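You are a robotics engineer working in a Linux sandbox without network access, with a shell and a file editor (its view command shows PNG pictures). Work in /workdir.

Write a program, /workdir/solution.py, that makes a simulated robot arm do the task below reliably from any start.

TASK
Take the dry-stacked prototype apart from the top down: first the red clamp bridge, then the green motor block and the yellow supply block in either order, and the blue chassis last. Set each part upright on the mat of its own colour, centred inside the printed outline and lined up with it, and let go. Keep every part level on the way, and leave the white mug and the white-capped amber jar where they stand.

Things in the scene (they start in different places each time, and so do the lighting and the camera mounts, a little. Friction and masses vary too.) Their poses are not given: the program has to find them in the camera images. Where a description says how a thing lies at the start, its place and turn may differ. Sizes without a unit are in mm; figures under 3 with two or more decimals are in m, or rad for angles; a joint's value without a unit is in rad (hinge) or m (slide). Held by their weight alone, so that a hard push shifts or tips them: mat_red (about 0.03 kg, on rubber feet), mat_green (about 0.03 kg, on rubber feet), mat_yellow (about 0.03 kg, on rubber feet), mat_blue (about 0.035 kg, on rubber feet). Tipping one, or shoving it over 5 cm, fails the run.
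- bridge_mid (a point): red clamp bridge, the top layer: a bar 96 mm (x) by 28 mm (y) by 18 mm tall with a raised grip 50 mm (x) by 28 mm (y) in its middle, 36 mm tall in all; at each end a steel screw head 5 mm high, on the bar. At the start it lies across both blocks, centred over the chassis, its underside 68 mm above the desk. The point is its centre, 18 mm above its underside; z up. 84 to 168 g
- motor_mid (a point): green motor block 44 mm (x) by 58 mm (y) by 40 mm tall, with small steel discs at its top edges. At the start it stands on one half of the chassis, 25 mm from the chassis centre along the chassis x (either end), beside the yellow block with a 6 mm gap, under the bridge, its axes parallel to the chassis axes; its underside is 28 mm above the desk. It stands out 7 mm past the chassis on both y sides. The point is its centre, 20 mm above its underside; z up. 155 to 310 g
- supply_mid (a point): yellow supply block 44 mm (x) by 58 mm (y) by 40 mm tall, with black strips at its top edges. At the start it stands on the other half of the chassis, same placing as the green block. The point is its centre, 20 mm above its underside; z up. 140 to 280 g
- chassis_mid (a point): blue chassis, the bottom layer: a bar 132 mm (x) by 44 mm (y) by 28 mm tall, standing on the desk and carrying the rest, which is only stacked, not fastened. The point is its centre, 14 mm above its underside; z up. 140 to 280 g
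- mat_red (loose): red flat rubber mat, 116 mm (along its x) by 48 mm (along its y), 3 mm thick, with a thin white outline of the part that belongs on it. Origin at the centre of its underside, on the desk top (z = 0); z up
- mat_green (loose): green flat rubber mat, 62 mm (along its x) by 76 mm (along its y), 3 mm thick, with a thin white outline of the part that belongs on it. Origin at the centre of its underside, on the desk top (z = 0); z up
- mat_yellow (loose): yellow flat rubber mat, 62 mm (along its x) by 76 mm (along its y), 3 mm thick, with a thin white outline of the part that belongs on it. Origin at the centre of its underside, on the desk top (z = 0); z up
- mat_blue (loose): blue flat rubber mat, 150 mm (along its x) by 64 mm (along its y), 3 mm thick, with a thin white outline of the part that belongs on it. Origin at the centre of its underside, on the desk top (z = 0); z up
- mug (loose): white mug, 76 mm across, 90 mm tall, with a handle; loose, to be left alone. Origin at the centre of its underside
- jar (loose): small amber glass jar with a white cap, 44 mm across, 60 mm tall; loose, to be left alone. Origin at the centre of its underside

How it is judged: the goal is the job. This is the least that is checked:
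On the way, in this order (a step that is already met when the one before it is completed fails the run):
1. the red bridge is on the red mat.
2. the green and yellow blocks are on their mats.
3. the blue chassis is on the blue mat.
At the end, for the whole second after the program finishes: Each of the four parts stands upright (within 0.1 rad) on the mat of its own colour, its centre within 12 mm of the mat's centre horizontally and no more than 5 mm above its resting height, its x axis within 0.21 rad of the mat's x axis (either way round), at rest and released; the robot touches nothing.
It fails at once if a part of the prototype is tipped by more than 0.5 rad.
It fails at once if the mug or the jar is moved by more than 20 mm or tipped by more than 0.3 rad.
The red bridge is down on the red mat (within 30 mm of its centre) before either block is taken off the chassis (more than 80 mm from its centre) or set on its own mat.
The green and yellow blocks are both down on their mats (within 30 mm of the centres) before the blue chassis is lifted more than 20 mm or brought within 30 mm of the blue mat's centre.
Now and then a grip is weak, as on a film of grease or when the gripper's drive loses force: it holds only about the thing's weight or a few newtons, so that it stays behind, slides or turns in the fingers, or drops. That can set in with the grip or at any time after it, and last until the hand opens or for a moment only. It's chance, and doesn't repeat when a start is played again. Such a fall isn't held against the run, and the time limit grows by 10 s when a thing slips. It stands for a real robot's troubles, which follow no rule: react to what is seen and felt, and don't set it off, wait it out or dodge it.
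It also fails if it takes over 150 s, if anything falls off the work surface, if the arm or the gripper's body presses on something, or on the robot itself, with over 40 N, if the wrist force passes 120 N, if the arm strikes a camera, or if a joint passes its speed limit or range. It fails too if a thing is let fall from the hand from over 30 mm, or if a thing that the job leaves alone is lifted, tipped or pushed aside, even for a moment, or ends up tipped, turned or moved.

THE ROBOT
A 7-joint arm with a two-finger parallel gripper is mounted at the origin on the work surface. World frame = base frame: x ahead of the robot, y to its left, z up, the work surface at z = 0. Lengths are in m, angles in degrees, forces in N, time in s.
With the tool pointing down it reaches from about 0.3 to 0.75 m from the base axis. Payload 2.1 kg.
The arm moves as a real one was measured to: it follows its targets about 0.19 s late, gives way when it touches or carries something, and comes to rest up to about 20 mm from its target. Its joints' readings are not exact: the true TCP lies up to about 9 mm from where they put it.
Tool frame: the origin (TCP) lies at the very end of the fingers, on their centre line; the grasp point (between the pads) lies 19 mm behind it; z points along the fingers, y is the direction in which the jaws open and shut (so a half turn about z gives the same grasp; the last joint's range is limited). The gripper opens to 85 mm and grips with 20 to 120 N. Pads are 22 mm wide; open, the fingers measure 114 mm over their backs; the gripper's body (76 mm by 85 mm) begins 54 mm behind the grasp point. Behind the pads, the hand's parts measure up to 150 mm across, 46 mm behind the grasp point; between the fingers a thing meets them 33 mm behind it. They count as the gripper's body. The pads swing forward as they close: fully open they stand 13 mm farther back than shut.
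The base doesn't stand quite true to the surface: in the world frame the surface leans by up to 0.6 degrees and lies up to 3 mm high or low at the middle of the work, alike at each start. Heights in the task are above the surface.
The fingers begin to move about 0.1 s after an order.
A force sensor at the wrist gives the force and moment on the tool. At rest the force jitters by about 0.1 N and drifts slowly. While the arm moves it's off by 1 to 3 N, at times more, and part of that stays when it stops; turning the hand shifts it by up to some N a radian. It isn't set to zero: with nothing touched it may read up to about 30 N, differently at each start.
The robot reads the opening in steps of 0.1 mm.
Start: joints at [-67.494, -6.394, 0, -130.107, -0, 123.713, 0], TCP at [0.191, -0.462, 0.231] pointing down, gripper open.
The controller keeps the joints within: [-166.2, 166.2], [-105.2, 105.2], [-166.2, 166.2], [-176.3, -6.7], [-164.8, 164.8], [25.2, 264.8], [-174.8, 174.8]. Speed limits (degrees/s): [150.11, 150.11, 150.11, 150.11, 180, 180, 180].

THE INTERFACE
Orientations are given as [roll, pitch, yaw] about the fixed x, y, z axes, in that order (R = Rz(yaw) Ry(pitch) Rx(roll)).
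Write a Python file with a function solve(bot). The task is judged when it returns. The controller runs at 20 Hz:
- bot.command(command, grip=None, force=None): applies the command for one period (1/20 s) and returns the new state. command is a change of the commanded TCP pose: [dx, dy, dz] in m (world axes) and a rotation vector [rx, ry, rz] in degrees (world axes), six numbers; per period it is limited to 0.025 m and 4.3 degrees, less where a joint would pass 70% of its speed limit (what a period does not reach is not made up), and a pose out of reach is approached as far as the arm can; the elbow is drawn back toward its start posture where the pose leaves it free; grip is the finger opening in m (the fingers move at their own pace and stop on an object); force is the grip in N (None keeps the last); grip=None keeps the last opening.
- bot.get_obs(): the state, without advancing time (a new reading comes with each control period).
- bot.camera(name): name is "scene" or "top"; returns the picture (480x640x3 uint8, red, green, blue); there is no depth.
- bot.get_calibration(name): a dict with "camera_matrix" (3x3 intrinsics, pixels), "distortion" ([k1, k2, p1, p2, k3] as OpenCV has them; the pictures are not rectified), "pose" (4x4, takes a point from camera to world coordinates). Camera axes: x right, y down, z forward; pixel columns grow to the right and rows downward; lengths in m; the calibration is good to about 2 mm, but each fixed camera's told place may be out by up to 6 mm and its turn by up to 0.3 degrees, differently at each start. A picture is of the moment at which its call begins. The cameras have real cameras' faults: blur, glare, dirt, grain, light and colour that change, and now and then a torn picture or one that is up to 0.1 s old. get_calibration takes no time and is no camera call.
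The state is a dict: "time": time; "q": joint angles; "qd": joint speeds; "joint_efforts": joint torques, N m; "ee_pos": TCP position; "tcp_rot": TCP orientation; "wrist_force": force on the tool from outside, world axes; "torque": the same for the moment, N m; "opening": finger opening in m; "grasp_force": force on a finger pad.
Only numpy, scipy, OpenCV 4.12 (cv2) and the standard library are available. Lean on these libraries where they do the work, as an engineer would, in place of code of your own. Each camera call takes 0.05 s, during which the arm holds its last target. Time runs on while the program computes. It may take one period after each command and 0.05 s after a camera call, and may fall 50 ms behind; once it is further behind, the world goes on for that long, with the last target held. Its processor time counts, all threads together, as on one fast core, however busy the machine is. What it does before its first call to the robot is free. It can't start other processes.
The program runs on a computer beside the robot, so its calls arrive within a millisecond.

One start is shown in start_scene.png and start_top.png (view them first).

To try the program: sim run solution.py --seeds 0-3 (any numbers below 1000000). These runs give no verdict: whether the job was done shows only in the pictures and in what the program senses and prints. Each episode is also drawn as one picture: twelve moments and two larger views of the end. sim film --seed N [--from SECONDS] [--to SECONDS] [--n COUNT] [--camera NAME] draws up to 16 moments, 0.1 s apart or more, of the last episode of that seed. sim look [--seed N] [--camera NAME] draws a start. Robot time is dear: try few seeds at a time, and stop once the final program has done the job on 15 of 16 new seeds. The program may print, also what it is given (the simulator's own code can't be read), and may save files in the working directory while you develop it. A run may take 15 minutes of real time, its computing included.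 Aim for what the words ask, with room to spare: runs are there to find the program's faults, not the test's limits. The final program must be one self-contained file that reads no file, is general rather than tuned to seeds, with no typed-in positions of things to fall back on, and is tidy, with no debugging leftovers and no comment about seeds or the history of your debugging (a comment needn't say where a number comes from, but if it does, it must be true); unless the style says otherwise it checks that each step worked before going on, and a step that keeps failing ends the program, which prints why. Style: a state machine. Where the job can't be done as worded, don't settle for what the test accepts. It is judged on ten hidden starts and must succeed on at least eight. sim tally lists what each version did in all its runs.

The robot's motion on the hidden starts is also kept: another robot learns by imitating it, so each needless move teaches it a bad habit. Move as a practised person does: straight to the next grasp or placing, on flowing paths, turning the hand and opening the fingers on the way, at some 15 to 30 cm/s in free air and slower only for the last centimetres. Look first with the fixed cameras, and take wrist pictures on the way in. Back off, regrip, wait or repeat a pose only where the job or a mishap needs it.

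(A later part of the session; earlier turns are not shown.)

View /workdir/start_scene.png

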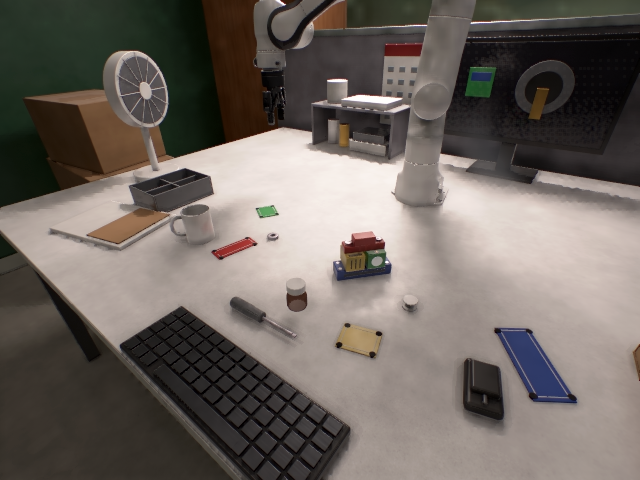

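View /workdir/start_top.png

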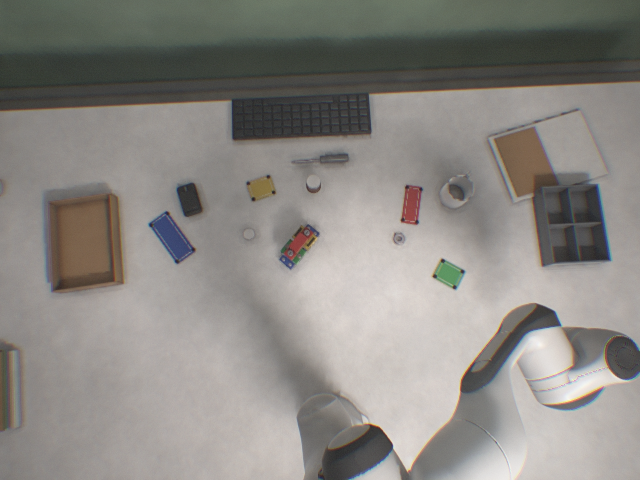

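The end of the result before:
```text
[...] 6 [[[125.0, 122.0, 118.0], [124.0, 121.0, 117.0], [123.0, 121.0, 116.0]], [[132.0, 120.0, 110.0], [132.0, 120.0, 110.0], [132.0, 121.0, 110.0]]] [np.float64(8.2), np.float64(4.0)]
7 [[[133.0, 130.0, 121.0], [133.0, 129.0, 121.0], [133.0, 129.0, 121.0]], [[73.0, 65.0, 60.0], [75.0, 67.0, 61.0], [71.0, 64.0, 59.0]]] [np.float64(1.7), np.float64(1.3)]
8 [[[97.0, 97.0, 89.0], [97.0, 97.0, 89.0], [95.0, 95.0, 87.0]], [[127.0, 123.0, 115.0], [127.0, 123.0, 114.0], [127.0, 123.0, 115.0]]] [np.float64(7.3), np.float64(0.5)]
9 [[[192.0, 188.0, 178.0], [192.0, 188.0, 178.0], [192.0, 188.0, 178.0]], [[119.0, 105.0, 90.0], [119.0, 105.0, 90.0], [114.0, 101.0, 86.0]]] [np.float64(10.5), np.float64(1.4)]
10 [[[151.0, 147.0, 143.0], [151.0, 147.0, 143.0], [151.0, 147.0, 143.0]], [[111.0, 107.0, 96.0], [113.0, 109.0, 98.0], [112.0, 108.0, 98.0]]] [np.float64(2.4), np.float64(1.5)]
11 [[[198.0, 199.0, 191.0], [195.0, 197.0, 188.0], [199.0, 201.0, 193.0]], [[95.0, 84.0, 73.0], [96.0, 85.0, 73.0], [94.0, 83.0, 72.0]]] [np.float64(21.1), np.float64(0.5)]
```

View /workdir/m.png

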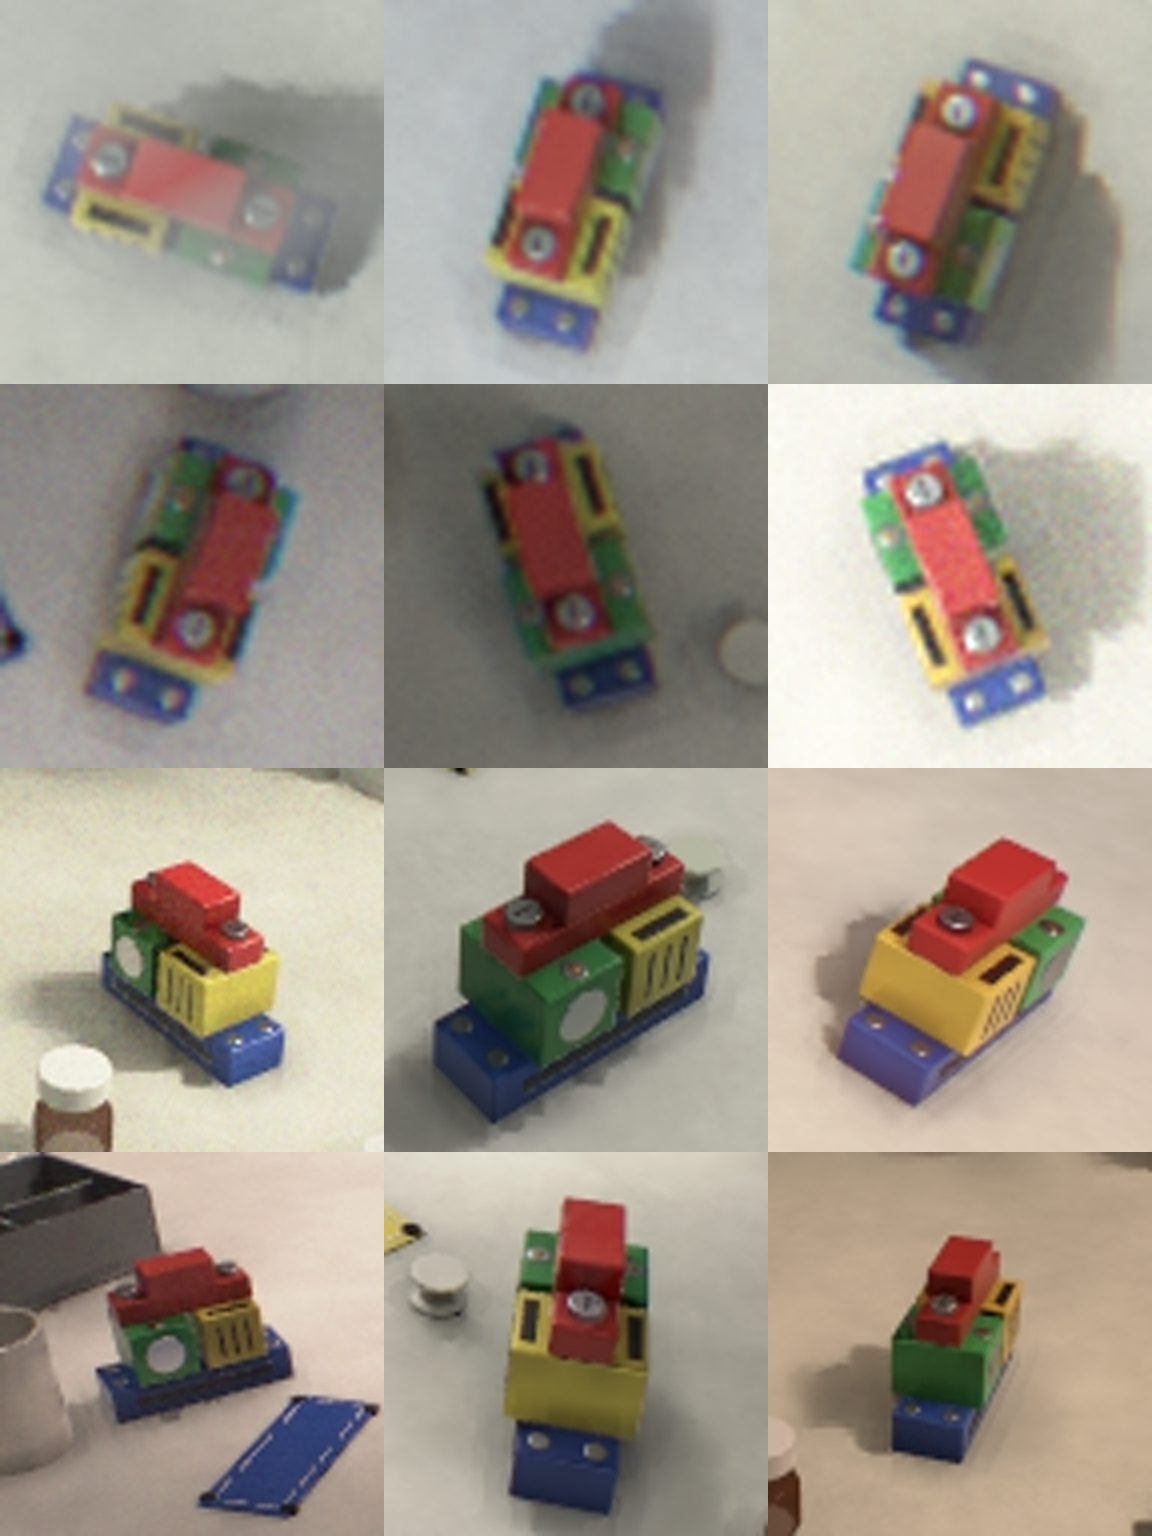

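```bash
cd /workdir; cat > ca.py <<'E'
import pickle,cv2,numpy as np
D=[pickle.load(open(f'data/s{i}.pkl','rb')) for i in range(12)]
np.set_printoptions(precision=4,suppress=True,linewidth=200)
for n in('top','scene'):
  for d in D:
    m=np.median(d[n],0).astype(np.float32)
    h=m-cv2.GaussianBlur(m,(0,0),3)
    o=[]
    for c in(0,2):
      _,W=cv2.findTransformECC(h[...,1].copy(),h[...,c].copy(),np.eye(2,3,dtype=np.float32),cv2.MOTION_AFFINE,(3,30,1e-6),None,3)
      o+=[W[0,0]-1,W[1,1]-1,*(W@[319.5,239.5,1]-[319.5,239.5])]
    print(n,np.array(o))
a=np.hstack([D[0]['scene'][0],D[0]['scene'][1]]);b=np.hstack([D[11]['top'][0],D[11]['top'][1]])
z=lambda im,x,y,h:cv2.resize(im[y-h:y+h,x-h:x+h],(320,320),interpolation=cv2.INTER_CUBIC)
c=np.hstack([z(D[3]['scene'][2],366,318,40),z(D[6]['scene'][2],361,331,30),z(D[1]['top'][2],198,262,32),z(D[1]['top'][2],322,255,20)])
cv2.imwrite('m.png',np.vstack([a,b,c])[...,::-1])
E
python3 ca.py
```

View /workdir/m.png

```text
top [ 0.0049  0.0051  0.0373 -0.0125 -0.0054 -0.0053 -0.0204 -0.0101]
top [ 0.005   0.0051  0.0192 -0.0313 -0.0054 -0.0052 -0.0196 -0.0073]
top [ 0.0049  0.005   0.0398  0.0101 -0.0053 -0.0052 -0.0143 -0.0131]
top [ 0.0051  0.0052  0.0057  0.0009 -0.0054 -0.0054 -0.0188 -0.0198]
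top [ 0.0049  0.005   0.0323 -0.0175 -0.0054 -0.0052 -0.0203 -0.0073]
top [ 0.005   0.0051  0.032  -0.0004 -0.0054 -0.0053 -0.017  -0.0222]
top [ 0.005   0.0052  0.0292 -0.0171 -0.0053 -0.0049 -0.0046 -0.0111]
top [ 0.005   0.0052  0.0112  0.021  -0.0054 -0.0054 -0.0132 -0.0061]
top [ 0.005   0.0053  0.0069 -0.0121 -0.0054 -0.0051 -0.0304 -0.0199]
top [ 0.005   0.005   0.0307 -0.0166 -0.0053 -0.0052 -0.0179 -0.0156]
top [ 0.005   0.005   0.0182 -0.0134 -0.0053 -0.0054 -0.0236 -0.001 ]
top [ 0.0051  0.0051  0.0156 -0.0188 -0.0054 -0.0053 -0.0302  0.0186]
scene [ 0.0008  0.0008  0.0146  0.0177 -0.0007 -0.0007  0.0132  0.0119]
scene [ 0.0008  0.0009  0.005  -0.0064 -0.0008 -0.0008  0.0128  0.0003]
scene [ 0.0009  0.0008  0.0085  0.0141 -0.0009 -0.0009  0.0034  0.0191]
scene [ 0.0008  0.0008 -0.0049 -0.0044 -0.0009 -0.0009  0.0006  0.0083]
scene [ 0.0008  0.0008  0.0012  0.0023 -0.0008 -0.001   0.0079  0.0136]
scene [ 0.0009  0.0009  0.0167  0.0087 -0.0008 -0.0007  0.0148  0.0196]
scene [ 0.0008  0.0009 -0.0014  0.0053 -0.0008 -0.001   0.0097  0.0057]
scene [ 0.0009  0.0008 -0.0031  0.0115 -0.001  -0.0008 -0.0079  0.0159]
scene [ 0.0009  0.001   0.0033 -0.0221 -0.001  -0.001   0.0079  0.0086]
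scene [ 0.0009  0.0008  0.0187  0.0119 -0.001  -0.0009  0.026   0.0252]
scene [ 0.0009  0.0009  0.0079 -0.0045 -0.0008 -0.0008  0.0097 -0.0001]
scene [ 0.0008  0.0009 -0.0021 -0.0109 -0.0008 -0.0008  0.0074  0.0077]
```

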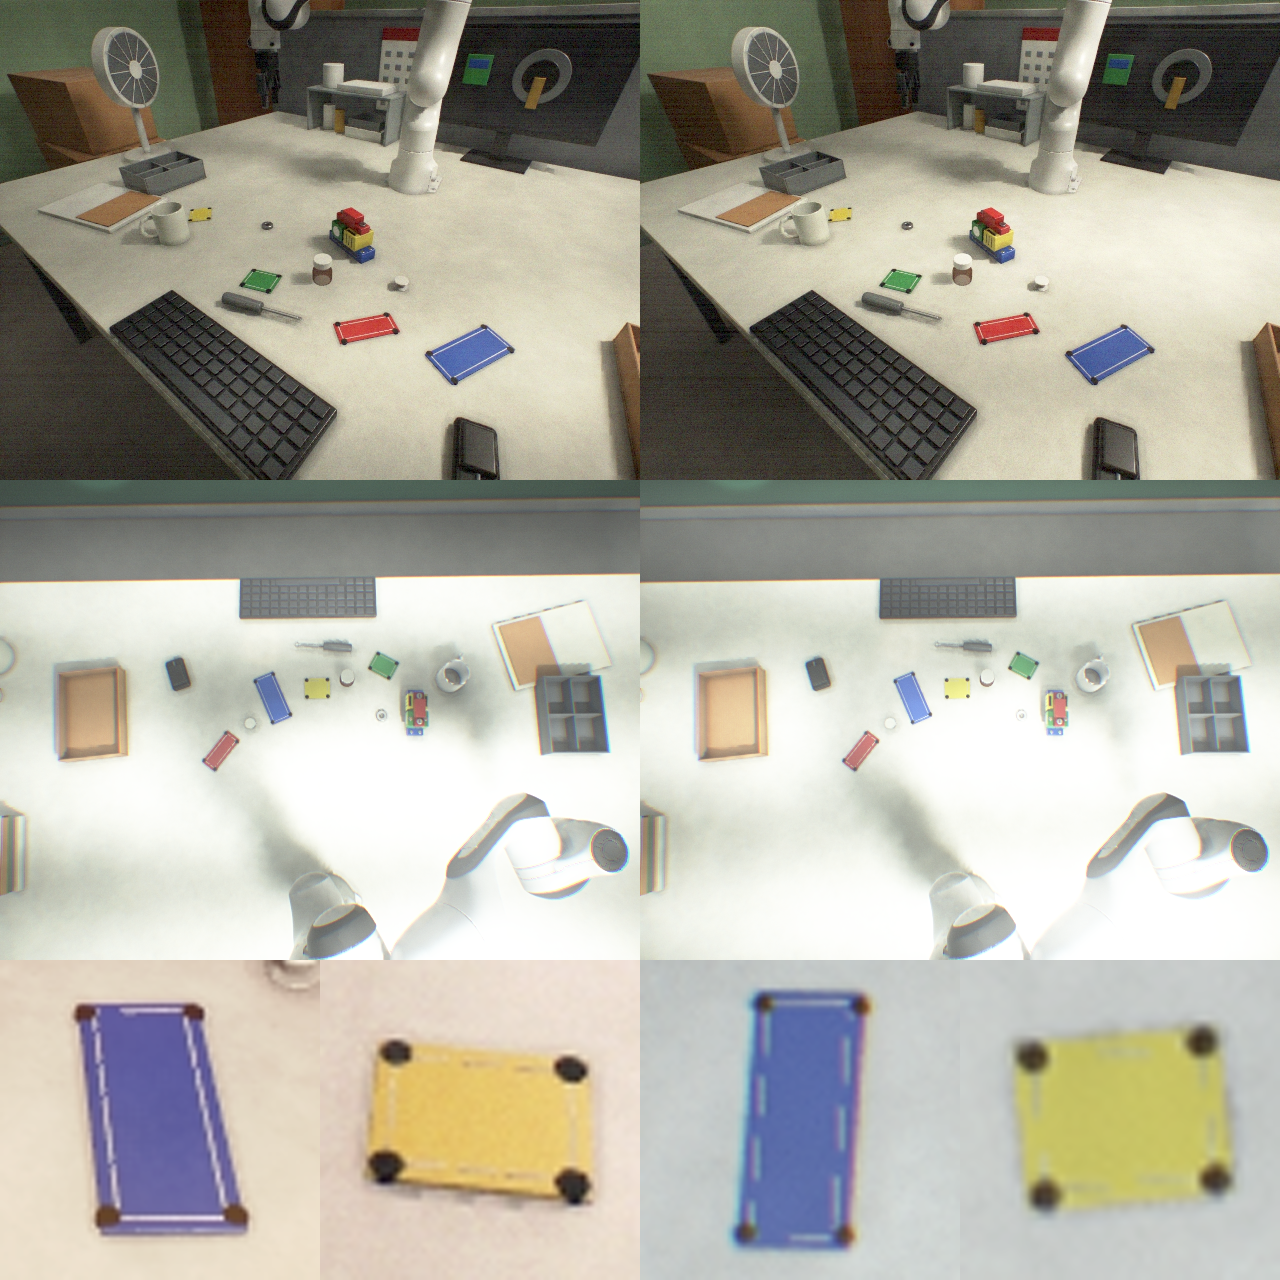

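```bash
cd /workdir; cat > vision.py <<'E'
from dataclasses import dataclass, field, replace

import cv2
import numpy as np
from scipy.optimize import least_squares
from scipy.spatial.transform import Rotation

cv2.setNumThreads(1)

# ---------------------------------------------------------------------------
# Shapes. A pose is [x, y, z, yaw] (m, rad) of the centre of a thing's underside.
# ---------------------------------------------------------------------------

RED, GREEN, YELLOW, BLUE, BLACK = range(5)
COLOURS = (RED, GREEN, YELLOW, BLUE)
NAMES = ("red bridge", "green block", "yellow block", "blue chassis")
PART_SIZE = np.array([[96, 28, 36], [44, 58, 40], [44, 58, 40], [132, 44, 28]]) / 1000
MAT_SIZE = np.array([[116, 48, 3], [62, 76, 3], [62, 76, 3], [150, 64, 3]]) / 1000
MAT_TOP = 0.003


def rectangle(axis, sign, centre, size):
    """Corners of a rectangle that faces along +-axis, anticlockwise from outside."""
    u, v = (np.eye(3)[(axis + k) % 3] * size / 2 for k in (1, 2))
    return centre + np.array([-u - v, u - v, u + v, -u + v])[::sign]


class Box:
    """A box of one colour, with colourless marks (axis, centre, size) on it; sizes in mm."""

    def __init__(self, centre, size, marks=()):
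        self.centre, size = np.array(centre) / 1000, np.array(size) / 1000
        faces = [rectangle(axis, sign, self.centre + sign * np.eye(3)[axis] * size / 2, size)
                 for axis in range(3) for sign in (1, -1)]
        marks = [rectangle(axis, int(np.sign(c[axis])), np.array(c) / 1000, np.array(s) / 1000)
                 for axis, c, s in marks]
        self.quads = np.array(faces + marks)


def mat_shape(colour):
    x, y, z = MAT_SIZE[colour] * 1000
    a, b = PART_SIZE[colour, :2] * 1000 + 8
    feet = [(2, (i * (x / 2 - 6), j * (y / 2 - 6), z), (12, 12, 0)) for i in BOTH for j in BOTH]
    outline = [mark for i in BOTH for mark in ((2, (i * a / 2, 0, z), (1.3, b - 12, 0)),
                                               (2, (0, i * b / 2, z), (a - 12, 1.3, 0)))]
    return [Box((0, 0, z / 2), (x, y, z), feet + outline)]


BOTH = (1, -1)
MAT_SHAPE = [mat_shape(colour) for colour in COLOURS]
PART_SHAPE = [
    [Box((0, 0, 9), (96, 28, 18), [(2, (i * 36, 0, 21), (15, 15, 0)) for i in BOTH]),
     Box((0, 0, 27), (50, 28, 18))],
    [Box((0, 0, 20), (44, 58, 40), [(2, (0, i * 22, 40), (8, 8, 0)) for i in BOTH]
         + [(1, (0, i * 29, 20), (24, 0, 24)) for i in BOTH])],
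    [Box((0, 0, 20), (44, 58, 40), [(2, (0, i * 22, 40), (30, 8, 0)) for i in BOTH]
         + [(1, (x, i * 29, 20), (3, 0, 26)) for i in BOTH for x in (-10, 0, 10)])],
    [Box((0, 0, 14), (132, 44, 28),
         [(2, (i * 57, j * 11, 28), (8, 8, 0)) for i in BOTH for j in BOTH]
         + [(1, (0, i * 22, 12), (104, 0, 7)) for i in BOTH])],
]


@dataclass
class Body:
    colour: int
    shape: list
    pose: np.ndarray


def part_body(colour, pose):
    return Body(colour, PART_SHAPE[colour], pose)


def mat_body(colour, pose):
    return Body(colour, MAT_SHAPE[colour], pose)


def rot_z(yaw):
    c, s = np.cos(yaw), np.sin(yaw)
    return np.array([[c, -s, 0], [s, c, 0], [0, 0, 1]])


def compose(pose, local):
    return pose + np.r_[rot_z(pose[3]) @ local[:3], local[3]]


def relative(pose, other):
    return np.r_[rot_z(-pose[3]) @ (other - pose)[:3], other[3] - pose[3]]


def wrap_half(angle):
    """The smallest angle that is the same up to half turns."""
    return (angle + np.pi / 2) % np.pi - np.pi / 2


def stack_bodies(pose):
    places = ((0, 0, 0.068, 0), (0.025, 0, 0.028, 0), (-0.025, 0, 0.028, 0), (0, 0, 0, 0))
    return [part_body(c, compose(pose, np.array(places[c]))) for c in COLOURS]


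# ---------------------------------------------------------------------------
# Vision: the shapes are drawn as a camera would see them and fitted to its picture.
# ---------------------------------------------------------------------------

WIDTH, HEIGHT = 640, 480
FRINGE = {"top": 0.0052, "scene": 0.0008}  # measured scale of the red and blue channels to green
EDGE_WIDTH = {"top": 2.4, "scene": 1.8}    # pixels
HUES = ((0, 24), (125, 48), (52, 22), (228, 42))  # centre and half width, degrees


class Camera:
    def __init__(self, name, calibration):
        self.name = name
        self.matrix = np.array(calibration["camera_matrix"], float)
        self.told_pose = np.array(calibration["pose"], float)
        self.adjust(np.zeros(6))
        grid, _ = cv2.initUndistortRectifyMap(self.matrix, np.array(calibration["distortion"]),
                                              None, self.matrix, (WIDTH, HEIGHT), cv2.CV_32FC2)
        middle = np.float32([WIDTH - 1, HEIGHT - 1]) / 2
        self.grids = [middle + (grid - middle) * (1 + k * FRINGE[name]) for k in (1, 0, -1)]

    def adjust(self, change):
        """Sets the pose to the told one, shifted and turned by change."""
        self.place = self.told_pose[:3, 3] + change[:3]
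        self.turn = Rotation.from_rotvec(change[3:]).as_matrix() @ self.told_pose[:3, :3]

    def project(self, points):
        p = (points - self.place) @ (self.turn @ self.matrix.T)
        return p[..., :2] / p[..., 2:]

    def on_level(self, pixels, z):
        """Where the pixels' rays meet the height z."""
        pixels = np.asarray(pixels, float)
        pixels = np.concatenate([pixels, np.ones_like(pixels[..., :1])], -1)
        rays = pixels @ (self.turn @ np.linalg.inv(self.matrix)).T
        return self.place + rays * (z - self.place[2]) / rays[..., 2:]


class Picture:
    """A rectified picture, with its colours taken relative to the desk's."""

    def __init__(self, camera, frames):
        self.camera = camera
        raw = frames[0]
        if len(frames) == 3:
            low, high = np.minimum(*frames[:2]), np.maximum(*frames[:2])
            raw = np.clip(frames[2], low, high)
        rgb = cv2.merge([cv2.remap(channel, grid, None, cv2.INTER_LINEAR,
                                   borderMode=cv2.BORDER_REPLICATE)
                         for channel, grid in zip(cv2.split(raw), camera.grids)])
        small = cv2.resize(rgb, None, fx=1 / 8, fy=1 / 8, interpolation=cv2.INTER_AREA)
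        desk = cv2.blur(cv2.medianBlur(small, 19), (5, 5))
        self.rgb, self.desk = rgb, cv2.resize(desk, (WIDTH, HEIGHT))

    def balanced(self, window=np.s_[:, :]):
        return self.rgb[window] / np.maximum(self.desk[window], 25).astype(np.float32)

    def strengths(self, window=np.s_[:, :]):
        """How red, green, yellow, blue and black each pixel is."""
        hue, saturation, value = cv2.split(cv2.cvtColor(self.balanced(window), cv2.COLOR_RGB2HSV))
        chroma = saturation * value
        maps = [chroma * np.clip((half - abs((hue - mid + 180) % 360 - 180)) / 12 + 0.5, 0, 1)
                for mid, half in HUES]
        return np.array(maps + [np.clip(0.65 - value - 1.5 * chroma, 0, 0.3)])


class Fit:
    """Compares bodies with the part of a picture that lies round some of them."""

    def __init__(self, picture, focus, margin=8):
        self.camera = picture.camera
        corners = np.concatenate([self.outline(body, box)[0].reshape(-1, 2)
                                  for body in focus for box in body.shape])
        low = np.clip(corners.min(0) - margin, 0, [WIDTH - 4, HEIGHT - 4]).astype(int)
        high = np.clip(corners.max(0) + margin, low + 4, [WIDTH, HEIGHT]).astype(int)
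        step = 1 + int(np.prod(high - low) > 6500)
        self.window = np.s_[low[1]:high[1]:step, low[0]:high[0]:step]
        rows, columns = np.mgrid[self.window]
        self.pixels = np.float32([columns.ravel(), rows.ravel(), np.ones(rows.size)])
        self.colours = sorted({body.colour for body in focus})
        self.maps = picture.strengths(self.window)[self.colours]
        self.seen = self.maps.reshape(len(self.colours), -1)
        self.step = step

    def outline(self, body, box):
        """The box's faces and marks in pixels, and which of them face the camera."""
        quads = self.camera.project(box.quads @ rot_z(body.pose[3]).T + body.pose[:3])
        a, b = quads[:, 2] - quads[:, 0], quads[:, 3] - quads[:, 1]
        return quads, a[:, 0] * b[:, 1] - a[:, 1] * b[:, 0] < -1

    def cover(self, quads, blur):
        """The share of each pixel that each quadrilateral covers."""
        sides = np.roll(quads, -1, 1) - quads
        inward = sides[..., ::-1] * [1, -1] / (np.linalg.norm(sides, axis=2, keepdims=True) * blur)
        lines = np.dstack([inward, 0.5 - (inward * quads).sum(2)]).astype(np.float32)
        inside = np.clip(lines.reshape(-1, 3) @ self.pixels, 0, 1).reshape(len(quads), 4, -1)
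        across = np.maximum(inside[:, :2] + inside[:, 2:] - 1, 0)
        return across[:, 0] * across[:, 1]
E
cat > probe.py <<'E'
import numpy as np, pickle
from scipy.spatial.transform import Rotation as R
def solve(bot):
    o=bot.get_obs(); p=np.r_[o['ee_pos'],o['tcp_rot'][2]]; print(o)
    log=[];ims=[]
    def go(g,T,hold,grip=None):
        nonlocal p
        a=p.copy();n=int(T*20)
        for i in range(1,n+1+int(hold*20)):
            u=min(i/n,1);s=u**3*(10-15*u+6*u*u);q=a+(np.array(g)-a)*s;d=q-p;p=q
            o=bot.command([*d[:3],0,0,d[3]],grip=grip);log.append((p,o))
        ims.append((o,bot.camera('scene'),bot.camera('top')))
    go([.40,-.25,.16,-30],1.8,1)
    go([.5,-.25,.16,-30],1,1,.06)
    go([.58,0.1,.16,20],2,1,.03)
    go([.48,.33,.16,60],2,1,.085)
    go([.31,.15,.16,35],2,.5)
    go([.31,.15,.05,35],1,1)
    go([.315,.15,.05,35],.3,1,.058)
    go([.315,.155,.05,35],.3,1,.028)
    go([.315,.155,.04,-55],1.5,1,.058)
    pickle.dump((log,ims,{n:bot.get_calibration(n) for n in('top','scene')}),open('/workdir/data/probe.pkl','wb'))
E
sim run probe.py --seeds 1
cat > pp.py <<'E'
import pickle,numpy as np,cv2
np.set_printoptions(precision=1,suppress=True,linewidth=200)
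log,ims,cal=pickle.load(open('data/probe.pkl','rb'))
for i in range(4,len(log),4):
    p,o=log[i];print(round(o['time'],2),p*[1e3,1e3,1e3,1],(o['ee_pos']-log[i-4][0][:3])*1e3,(o['tcp_rot']-[180,0,log[i-4][0][3]]+180)%360-180,o['wrist_force'],round(o['opening']*1e3,1))
cv2.imwrite('m.png',np.vstack([np.hstack([ims[i][k][60:400,60:560] for i in (1,2,3)]) for k in(1,2)]+[np.hstack([cv2.resize(ims[i][1][130:255,380:474],(375,500),interpolation=cv2.INTER_CUBIC) for i in (5,6,7,8)])])[...,::-1])
E
python3 pp.py
```

View /workdir/m.png

```text
seed 1: ran (22.6 s)
  peaks (forces smoothed over 0.04 s; joint_speed as a share of its limit): {'wrist_N': 0.94, 'joint_speed': 0.47}
  printed:
    {'time': 0.0, 'q': array([-6.74942238e+01, -6.00339503e+00,  2.20265778e-04, -1.30068147e+02,
           -1.79271639e-04,  1.23718875e+02, -4.96993617e-04]), 'qd': array([-0.09962474,  0.03808409,  0.12413962,  0.12237673,  0.06962255,
            0.08850155,  0.07101137]), 'joint_efforts': array([  0.21436486, -27.76187973,   0.12976579,  23.42941816,
             0.67349034,   2.56260686,  -0.0613608 ]), 'ee_pos': array([ 0.19124474, -0.46157066,  0.22822301]), 'tcp_rot': array([179.99983145,   0.34587654, -67.4934084 ]), 'wrist_force': array([ 0.93897791, -6.16285296, -2.7726008 ]), 'torque': array([ 0.01851402, -0.01377288,  0.00914558]), 'grasp_force': 0.0, 'opening': 0.08537600000000001}
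seed 1 drawn, picture: /workdir/pics/film_13_1.png
1 run
0.25 [ 195.7 -457.   226.8  -66.7] [-0. -0.  0.] [ 0.   0.3 -0. ] [ 0.8 -6.2 -3. ] 85.4
0.45 [ 212.9 -439.7  221.2  -63.6] [ 0.  -1.4  0.3] [-0.   0.5 -0.2] [ 0.1 -6.5 -2.3] 85.4
0.65 [ 244.  -408.1  211.   -58. ] [ 2.8 -2.  -2.2] [-0.2  1.3 -0.2] [ 0.5 -6.6 -3.3] 85.4
0.85 [ 284.8 -366.8  197.7  -50.7] [ 6.9 -2.4 -4.7] [-0.5  1.5  0. ] [ 0.2 -6.9 -3.2] 85.4
1.05 [ 327.6 -323.3  183.6  -43. ] [ 9.8  0.2 -4.5] [-0.5  1.5  0.1] [ 0.3 -6.3 -2. ] 85.4
1.25 [ 364.4 -286.1  171.6  -36.4] [ 8.6  3.2 -2.6] [-0.5  1.3 -0. ] [ 1.6 -5.7 -2.9] 85.4
1.45 [ 388.8 -261.4  163.7  -32. ] [3.7 4.7 1.5] [-0.7  1.  -0.3] [ 2.4 -4.6 -3.2] 85.4
1.65 [ 398.9 -251.1  160.3  -30.2] [-0.5  3.9  2.3] [-0.6  0.9 -0.6] [ 1.3 -4.6 -3. ] 85.4
1.85 [ 400. -250.  160.  -30.] [-3.6  2.7  0.2] [-0.4  1.  -0.8] [ 1.4 -5.4 -2.5] 85.4
2.05 [ 400. -250.  160.  -30.] [-4.1  2.4 -0.4] [-0.3  1.  -0.7] [ 1.2 -5.7 -2.5] 85.4
2.25 [ 400. -250.  160.  -30.] [-4.5  1.7 -0.2] [-0.3  1.  -0.7] [ 1.2 -6.  -2.8] 85.4
2.45 [ 400. -250.  160.  -30.] [-4.2  2.  -0.1] [-0.2  1.  -0.7] [ 1.1 -5.8 -2.8] 85.4
2.65 [ 400. -250.  160.  -30.] [-4.   2.2  0. ] [-0.1  1.  -0.7] [ 1.  -5.7 -2.7] 85.4
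2.95 [ 400.1 -250.   160.   -30. ] [-3.8  2.4  0.2] [-0.   0.9 -0.7] [ 1.  -5.7 -3. ] 85.4
3.15 [ 410.4 -250.   160.   -30. ] [-3.6  2.7  0.2] [-0.   0.9 -0.7] [ 0.9 -5.8 -2.7] 66.2
3.35 [ 440.7 -250.   160.   -30. ] [-4.7  4.1  1.7] [ 0.1  0.6 -0. ] [-0.2 -6.3 -3.1] 60.0
3.55 [ 476.5 -250.   160.   -30. ] [-5.2  4.1  4.5] [ 0.3 -0.3  0.6] [ 0.6 -5.5 -3. ] 60.0
3.75 [ 497.3 -250.   160.   -30. ] [-3.3  3.6  3.2] [ 0.5 -1.1  0.8] [ 2.6 -5.6 -2.7] 60.0
3.95 [ 500. -250.  160.  -30.] [-1.1  3.5 -1.8] [ 0.8 -0.9  0.9] [ 1.4 -6.  -3.7] 60.0
4.15 [ 500. -250.  160.  -30.] [ 1.1  1.7 -4.2] [ 0.9 -0.7  0.8] [ 1.4 -5.9 -3. ] 60.0
4.35 [ 500. -250.  160.  -30.] [ 0.9  0.4 -3.7] [ 0.8 -0.7  0.7] [ 0.9 -5.7 -2.7] 60.0
4.55 [ 500. -250.  160.  -30.] [ 0.9  0.3 -3.7] [ 0.7 -0.7  0.8] [ 1.  -5.7 -3. ] 60.0
4.75 [ 500. -250.  160.  -30.] [ 0.9  0.2 -3.8] [ 0.6 -0.7  0.8] [ 1.  -5.7 -2.8] 60.0
5.05 [ 500.  -249.9  160.   -30. ] [ 0.7 -0.1 -3.8] [ 0.5 -0.7  0.8] [ 1.  -5.8 -2.7] 60.0
5.25 [ 501.3 -244.4  160.   -29.2] [ 0.8  0.  -3.8] [ 0.5 -0.7  0.8] [ 0.9 -5.9 -3. ] 39.3
5.45 [ 506.3 -222.4  160.   -26.1] [ 2.3  0.5 -3.9] [ 0.5 -0.7  0.7] [ 0.9 -6.6 -2.9] 30.0
5.65 [ 515.8 -180.8  160.   -20.1] [ 6.8  0.5 -4. ] [ 0.5 -0.6  0. ] [ 1.4 -6.6 -3.5] 30.0
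5.85 [ 528.9 -123.5  160.   -11.9] [12.4  3.8 -5.4] [ 0.7 -0.4 -0.2] [ 1.1 -6.5 -3. ] 30.0
6.05 [543.7 -58.6 160.   -2.7] [13.7  8.7 -6. ] [ 0.9 -0.2 -0.2] [ 1.7 -6.9 -2. ] 30.0
6.25 [558.    3.7 160.    6.2] [ 9.2 12.1 -5.2] [ 0.8 -0.4 -0.3] [ 1.5 -4.6 -2. ] 30.0
6.45 [569.5  53.9 160.   13.4] [ 0.6 11.8 -2.2] [ 0.4 -0.8 -0.5] [ 1.5 -5.2 -3.4] 30.0
6.65 [576.8  85.8 160.   18. ] [-3.3  8.7  0.8] [ 0.2 -1.  -0.8] [ 1.  -5.4 -2.5] 30.0
6.85 [579.7  98.7 160.   19.8] [-3.4  5.2 -0.3] [ 0.2 -1.  -1.1] [ 1.1 -4.6 -3.1] 30.0
7.05 [580. 100. 160.  20.] [-2.3  3.7 -2.2] [ 0.4 -0.9 -1.1] [ 1.5 -5.3 -3.1] 30.0
7.25 [580. 100. 160.  20.] [-0.9  1.3 -2.7] [ 0.3 -0.8 -0.9] [ 0.8 -5.7 -2.8] 30.0
7.45 [580. 100. 160.  20.] [-0.2 -0.6 -2.8] [ 0.  -0.8 -0.8] [ 1.  -5.7 -2.7] 30.0
7.65 [580. 100. 160.  20.] [-0.  -1.  -3.1] [-0.2 -0.8 -0.7] [ 1.  -5.7 -2.7] 30.0
7.85 [580. 100. 160.  20.] [ 0.2 -1.5 -3.3] [-0.4 -0.7 -0.7] [ 0.9 -5.4 -2.6] 30.0
8.15 [580. 100. 160.  20.] [ 0.6 -2.5 -3.5] [-0.7 -0.6 -0.6] [ 1.2 -5.6 -2.6] 30.0
8.35 [578.4 103.7 160.   20.6] [ 0.6 -2.6 -3.6] [-0.8 -0.6 -0.5] [ 1.  -5.8 -2.5] 50.7
8.55 [572.1 118.2 160.   23.2] [ 1.4 -1.8 -3.8] [-0.8 -0.6 -0.2] [ 1.  -5.8 -2.7] 79.0
8.75 [560.2 145.5 160.   27.9] [ 4.5  0.2 -3.8] [-0.7 -0.6 -0. ] [ 1.5 -6.1 -2.7] 85.0
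8.95 [543.9 183.1 160.   34.5] [ 8.5  2.8 -4.5] [-0.6 -0.5  0. ] [ 0.9 -5.9 -3.1] 85.0
9.15 [525.3 225.8 160.   41.9] [ 8.9  6.8 -6.4] [-0.3 -0.2  0. ] [ 1.3 -5.6 -2.3] 85.0
9.35 [507.5 266.7 160.   49. ] [ 7.1  9.7 -6.2] [-0.  -0.2 -0.1] [ 0.6 -5.9 -2.7] 85.0
9.55 [493.2 299.7 160.   54.7] [ 4.7 10.2 -5.4] [ 0.2 -0.4 -0.4] [ 1.3 -4.5 -2.4] 85.0
9.75 [484.1 320.7 160.   58.4] [ 1.5  7.6 -5. ] [ 0.3 -0.5 -0.7] [ 0.6 -4.8 -2.2] 85.0
9.95 [480.4 329.1 160.   59.8] [-0.7  4.1 -5. ] [ 0.3 -0.5 -1. ] [ 0.7 -5.1 -3.1] 85.0
10.15 [480. 330. 160.  60.] [-1.4  2.2 -5. ] [ 0.2 -0.5 -1. ] [ 0.9 -5.2 -2.4] 85.0
10.35 [480. 330. 160.  60.] [-0.1  0.3 -5.2] [ 0.1 -0.4 -0.8] [ 1.  -5.7 -2.6] 85.0
10.55 [480. 330. 160.  60.] [ 1.  -1.1 -5.5] [-0.1 -0.3 -0.8] [ 1.1 -5.4 -2.8] 85.0
10.75 [480. 330. 160.  60.] [ 1.4 -1.3 -5.7] [-0.3 -0.2 -0.7] [ 1.1 -5.3 -2.8] 85.0
10.95 [480. 330. 160.  60.] [ 1.8 -1.7 -5.8] [-0.5 -0.1 -0.6] [ 1.1 -5.3 -2.7] 85.0
11.25 [480. 330. 160.  60.] [ 2.3 -2.1 -6. ] [-0.7  0.  -0.6] [ 1.  -5.4 -2.8] 85.0
11.45 [477.3 327.1 160.   59.6] [ 2.3 -2.2 -6.1] [-0.6  0.  -0.6] [ 1.  -5.5 -2.8] 85.0
11.65 [466.6 315.8 160.   58. ] [ 5.3 -0.1 -6.4] [-0.5  0.  -0.6] [ 1.2 -5.3 -2.7] 85.0
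11.85 [446.4 294.4 160.   55.1] [ 8.8  1.8 -7.9] [-0.   0.5  0. ] [ 1.  -5.  -2.2] 85.0
12.05 [418.6 264.9 160.   51. ] [ 9.2  0.4 -8. ] [0.5 1.4 0.8] [ 2.  -5.2 -2.9] 85.0
12.25 [387.  231.6 160.   46.3] [ 9.7  0.  -6.6] [0.4 1.8 0.9] [ 1.  -4.9 -2.7] 85.0
12.45 [356.8 199.5 160.   41.9] [ 8.5 -0.3 -5.5] [0.3 2.2 1. ] [ 1.3 -5.3 -2.5] 85.0
12.65 [332.4 173.7 160.   38.3] [ 6.2 -0.3 -4.1] [0.2 2.4 1.2] [ 1.  -5.7 -2.1] 85.0
12.85 [316.9 157.3 160.   36. ] [ 5.1 -0.4 -2.9] [0.  2.1 1.4] [ 0.9 -5.6 -2.8] 85.0
13.05 [310.6 150.7 160.   35.1] [ 4.3 -0.1 -2. ] [-0.1  1.5  1.5] [ 0.4 -5.6 -2.5] 85.0
13.25 [310. 150. 160.  35.] [ 3.2  0.3 -1.2] [-0.2  1.1  1.5] [ 1.2 -5.3 -2.6] 85.0
13.45 [310. 150. 160.  35.] [ 2.4  0.2 -0.9] [-0.3  1.   1.4] [ 1.2 -5.6 -2.7] 85.0
13.65 [310. 150. 160.  35.] [ 2.5  0.  -0.9] [-0.2  1.   1.4] [ 1.3 -5.4 -2.7] 85.0
13.95 [310.  150.  157.1  35. ] [ 2.5 -0.2 -0.9] [-0.2  1.   1.3] [ 1.1 -5.4 -2.7] 85.0
14.15 [310.  150.  134.1  35. ] [ 1.2 -1.  -0.3] [-0.2  1.   1.3] [ 1.5 -5.5 -2. ] 85.0
14.35 [310.  150.   94.8  35. ] [ 0.9 -1.3  4. ] [-0.4  0.   1.3] [ 0.9 -5.6 -1.6] 85.0
14.55 [310.  150.   61.4  35. ] [-0.8 -1.9  6. ] [-0.3 -0.4  1.3] [ 0.6 -5.3 -3. ] 85.0
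14.75 [310.  150.   50.1  35. ] [-3.  -2.3  4.2] [-0.1  0.3  1.2] [ 1.5 -5.5 -3.8] 85.0
14.95 [310. 150.  50.  35.] [-6.5 -3.5 -1.9] [0.2 1.1 1.2] [ 0.7 -5.8 -3.6] 85.0
15.15 [310. 150.  50.  35.] [-5.3 -2.9 -2.2] [0.2 1.1 1.2] [ 0.9 -5.9 -2.7] 85.0
15.35 [310. 150.  50.  35.] [-4.4 -2.4 -1.7] [0.2 1.  1.2] [ 1.1 -5.5 -2.9] 85.0
15.55 [310. 150.  50.  35.] [-4.3 -2.4 -1.6] [0.2 1.  1.2] [ 1.1 -5.6 -3. ] 85.0
15.75 [310. 150.  50.  35.] [-4.3 -2.4 -1.7] [0.2 1.  1.2] [ 0.9 -5.5 -3. ] 85.0
16.05 [312.5 150.   50.   35. ] [-4.3 -2.4 -1.6] [0.2 1.  1.2] [ 1.  -5.6 -3. ] 79.5
16.25 [315. 150.  50.  35.] [-4.7 -2.  -0.6] [0.1 0.8 1.1] [ 0.9 -5.4 -3. ] 58.0
16.45 [315. 150.  50.  35.] [-4.8 -1.6  0.6] [0.1 0.6 1. ] [ 1.2 -5.6 -2.7] 58.0
16.65 [315. 150.  50.  35.] [-4.7 -1.6  0.6] [0.1 0.6 1. ] [ 1.  -5.6 -2.8] 58.0
16.85 [315. 150.  50.  35.] [-4.7 -1.6  0.6] [0.1 0.6 1. ] [ 0.9 -5.6 -2.8] 58.0
17.05 [315. 150.  50.  35.] [-4.7 -1.6  0.6] [0.1 0.6 1. ] [ 0.9 -5.6 -2.7] 58.0
17.35 [315.  150.2  50.   35. ] [-4.7 -1.7  0.6] [0.1 0.6 0.9] [ 0.9 -5.5 -2.9] 58.0
17.55 [315.  154.8  50.   35. ] [-4.5 -1.8  0.7] [0.1 0.5 0.9] [ 0.9 -5.5 -3.1] 37.2
17.75 [315. 155.  50.  35.] [-3.2 -5.8  1.3] [0.1 0.4 0.9] [ 1.1 -5.4 -2.7] 28.0
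17.95 [315. 155.  50.  35.] [-2.9 -5.8  1.3] [0.1 0.4 0.9] [ 1.  -5.2 -2.7] 28.0
18.15 [315. 155.  50.  35.] [-2.9 -5.9  1.2] [0.1 0.4 0.9] [ 1.  -5.4 -2.8] 28.0
18.35 [315. 155.  50.  35.] [-2.9 -5.9  1.2] [0.1 0.4 0.9] [ 1.1 -5.4 -2.7] 28.0
18.55 [315. 155.  50.  35.] [-2.9 -5.9  1.2] [0.1 0.4 0.9] [ 0.9 -5.3 -2.7] 28.0
18.85 [315.  155.   49.9  34.2] [-2.9 -5.9  1.2] [0.1 0.4 0.9] [ 1.1 -5.3 -2.5] 33.9
19.05 [315.  155.   49.1  27.2] [-3.  -5.9  1.2] [ 0.1  0.5 -0.1] [ 1.  -5.4 -3. ] 57.9
19.25 [315.  155.   47.4  11.5] [-3.8 -4.9  1.4] [-0.   0.6 -1.2] [ 1.7 -5.8 -2.4] 58.0
19.45 [315. 155.  45. -10.] [-5.3 -3.5  1.9] [-0.4  0.7 -0.2] [ 1.2 -6.  -2.5] 58.0
19.65 [315.  155.   42.6 -31.5] [-5.3 -3.7  2.1] [-0.7  0.4  4.5] [ 0.6 -6.  -2.4] 58.0
19.85 [315.  155.   40.9 -47.2] [-5.3 -4.1  2. ] [-0.9  0.2  8.9] [ 1.2 -6.  -3. ] 58.0
20.05 [315.  155.   40.1 -54.2] [-5.4 -4.1  1.7] [-1.   0.  10.7] [ 0.6 -5.8 -2.8] 58.0
20.25 [315. 155.  40. -55.] [-5.2 -4.5  1.6] [-1.   0.  11.4] [ 1.2 -5.9 -2.8] 58.0
20.45 [315. 155.  40. -55.] [-5.  -4.7  1.5] [-1.   0.1 10.9] [ 1.3 -5.8 -3.1] 58.0
20.65 [315. 155.  40. -55.] [-4.9 -4.7  1.6] [-1.   0.1 10.7] [ 1.2 -6.1 -2.9] 58.0
20.85 [315. 155.  40. -55.] [-4.9 -4.7  1.6] [-1.   0.1 10.6] [ 1.1 -6.1 -2.7] 58.0
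21.05 [315. 155.  40. -55.] [-4.9 -4.7  1.6] [-1.   0.1 10.6] [ 1.2 -6.1 -2.7] 58.0
```

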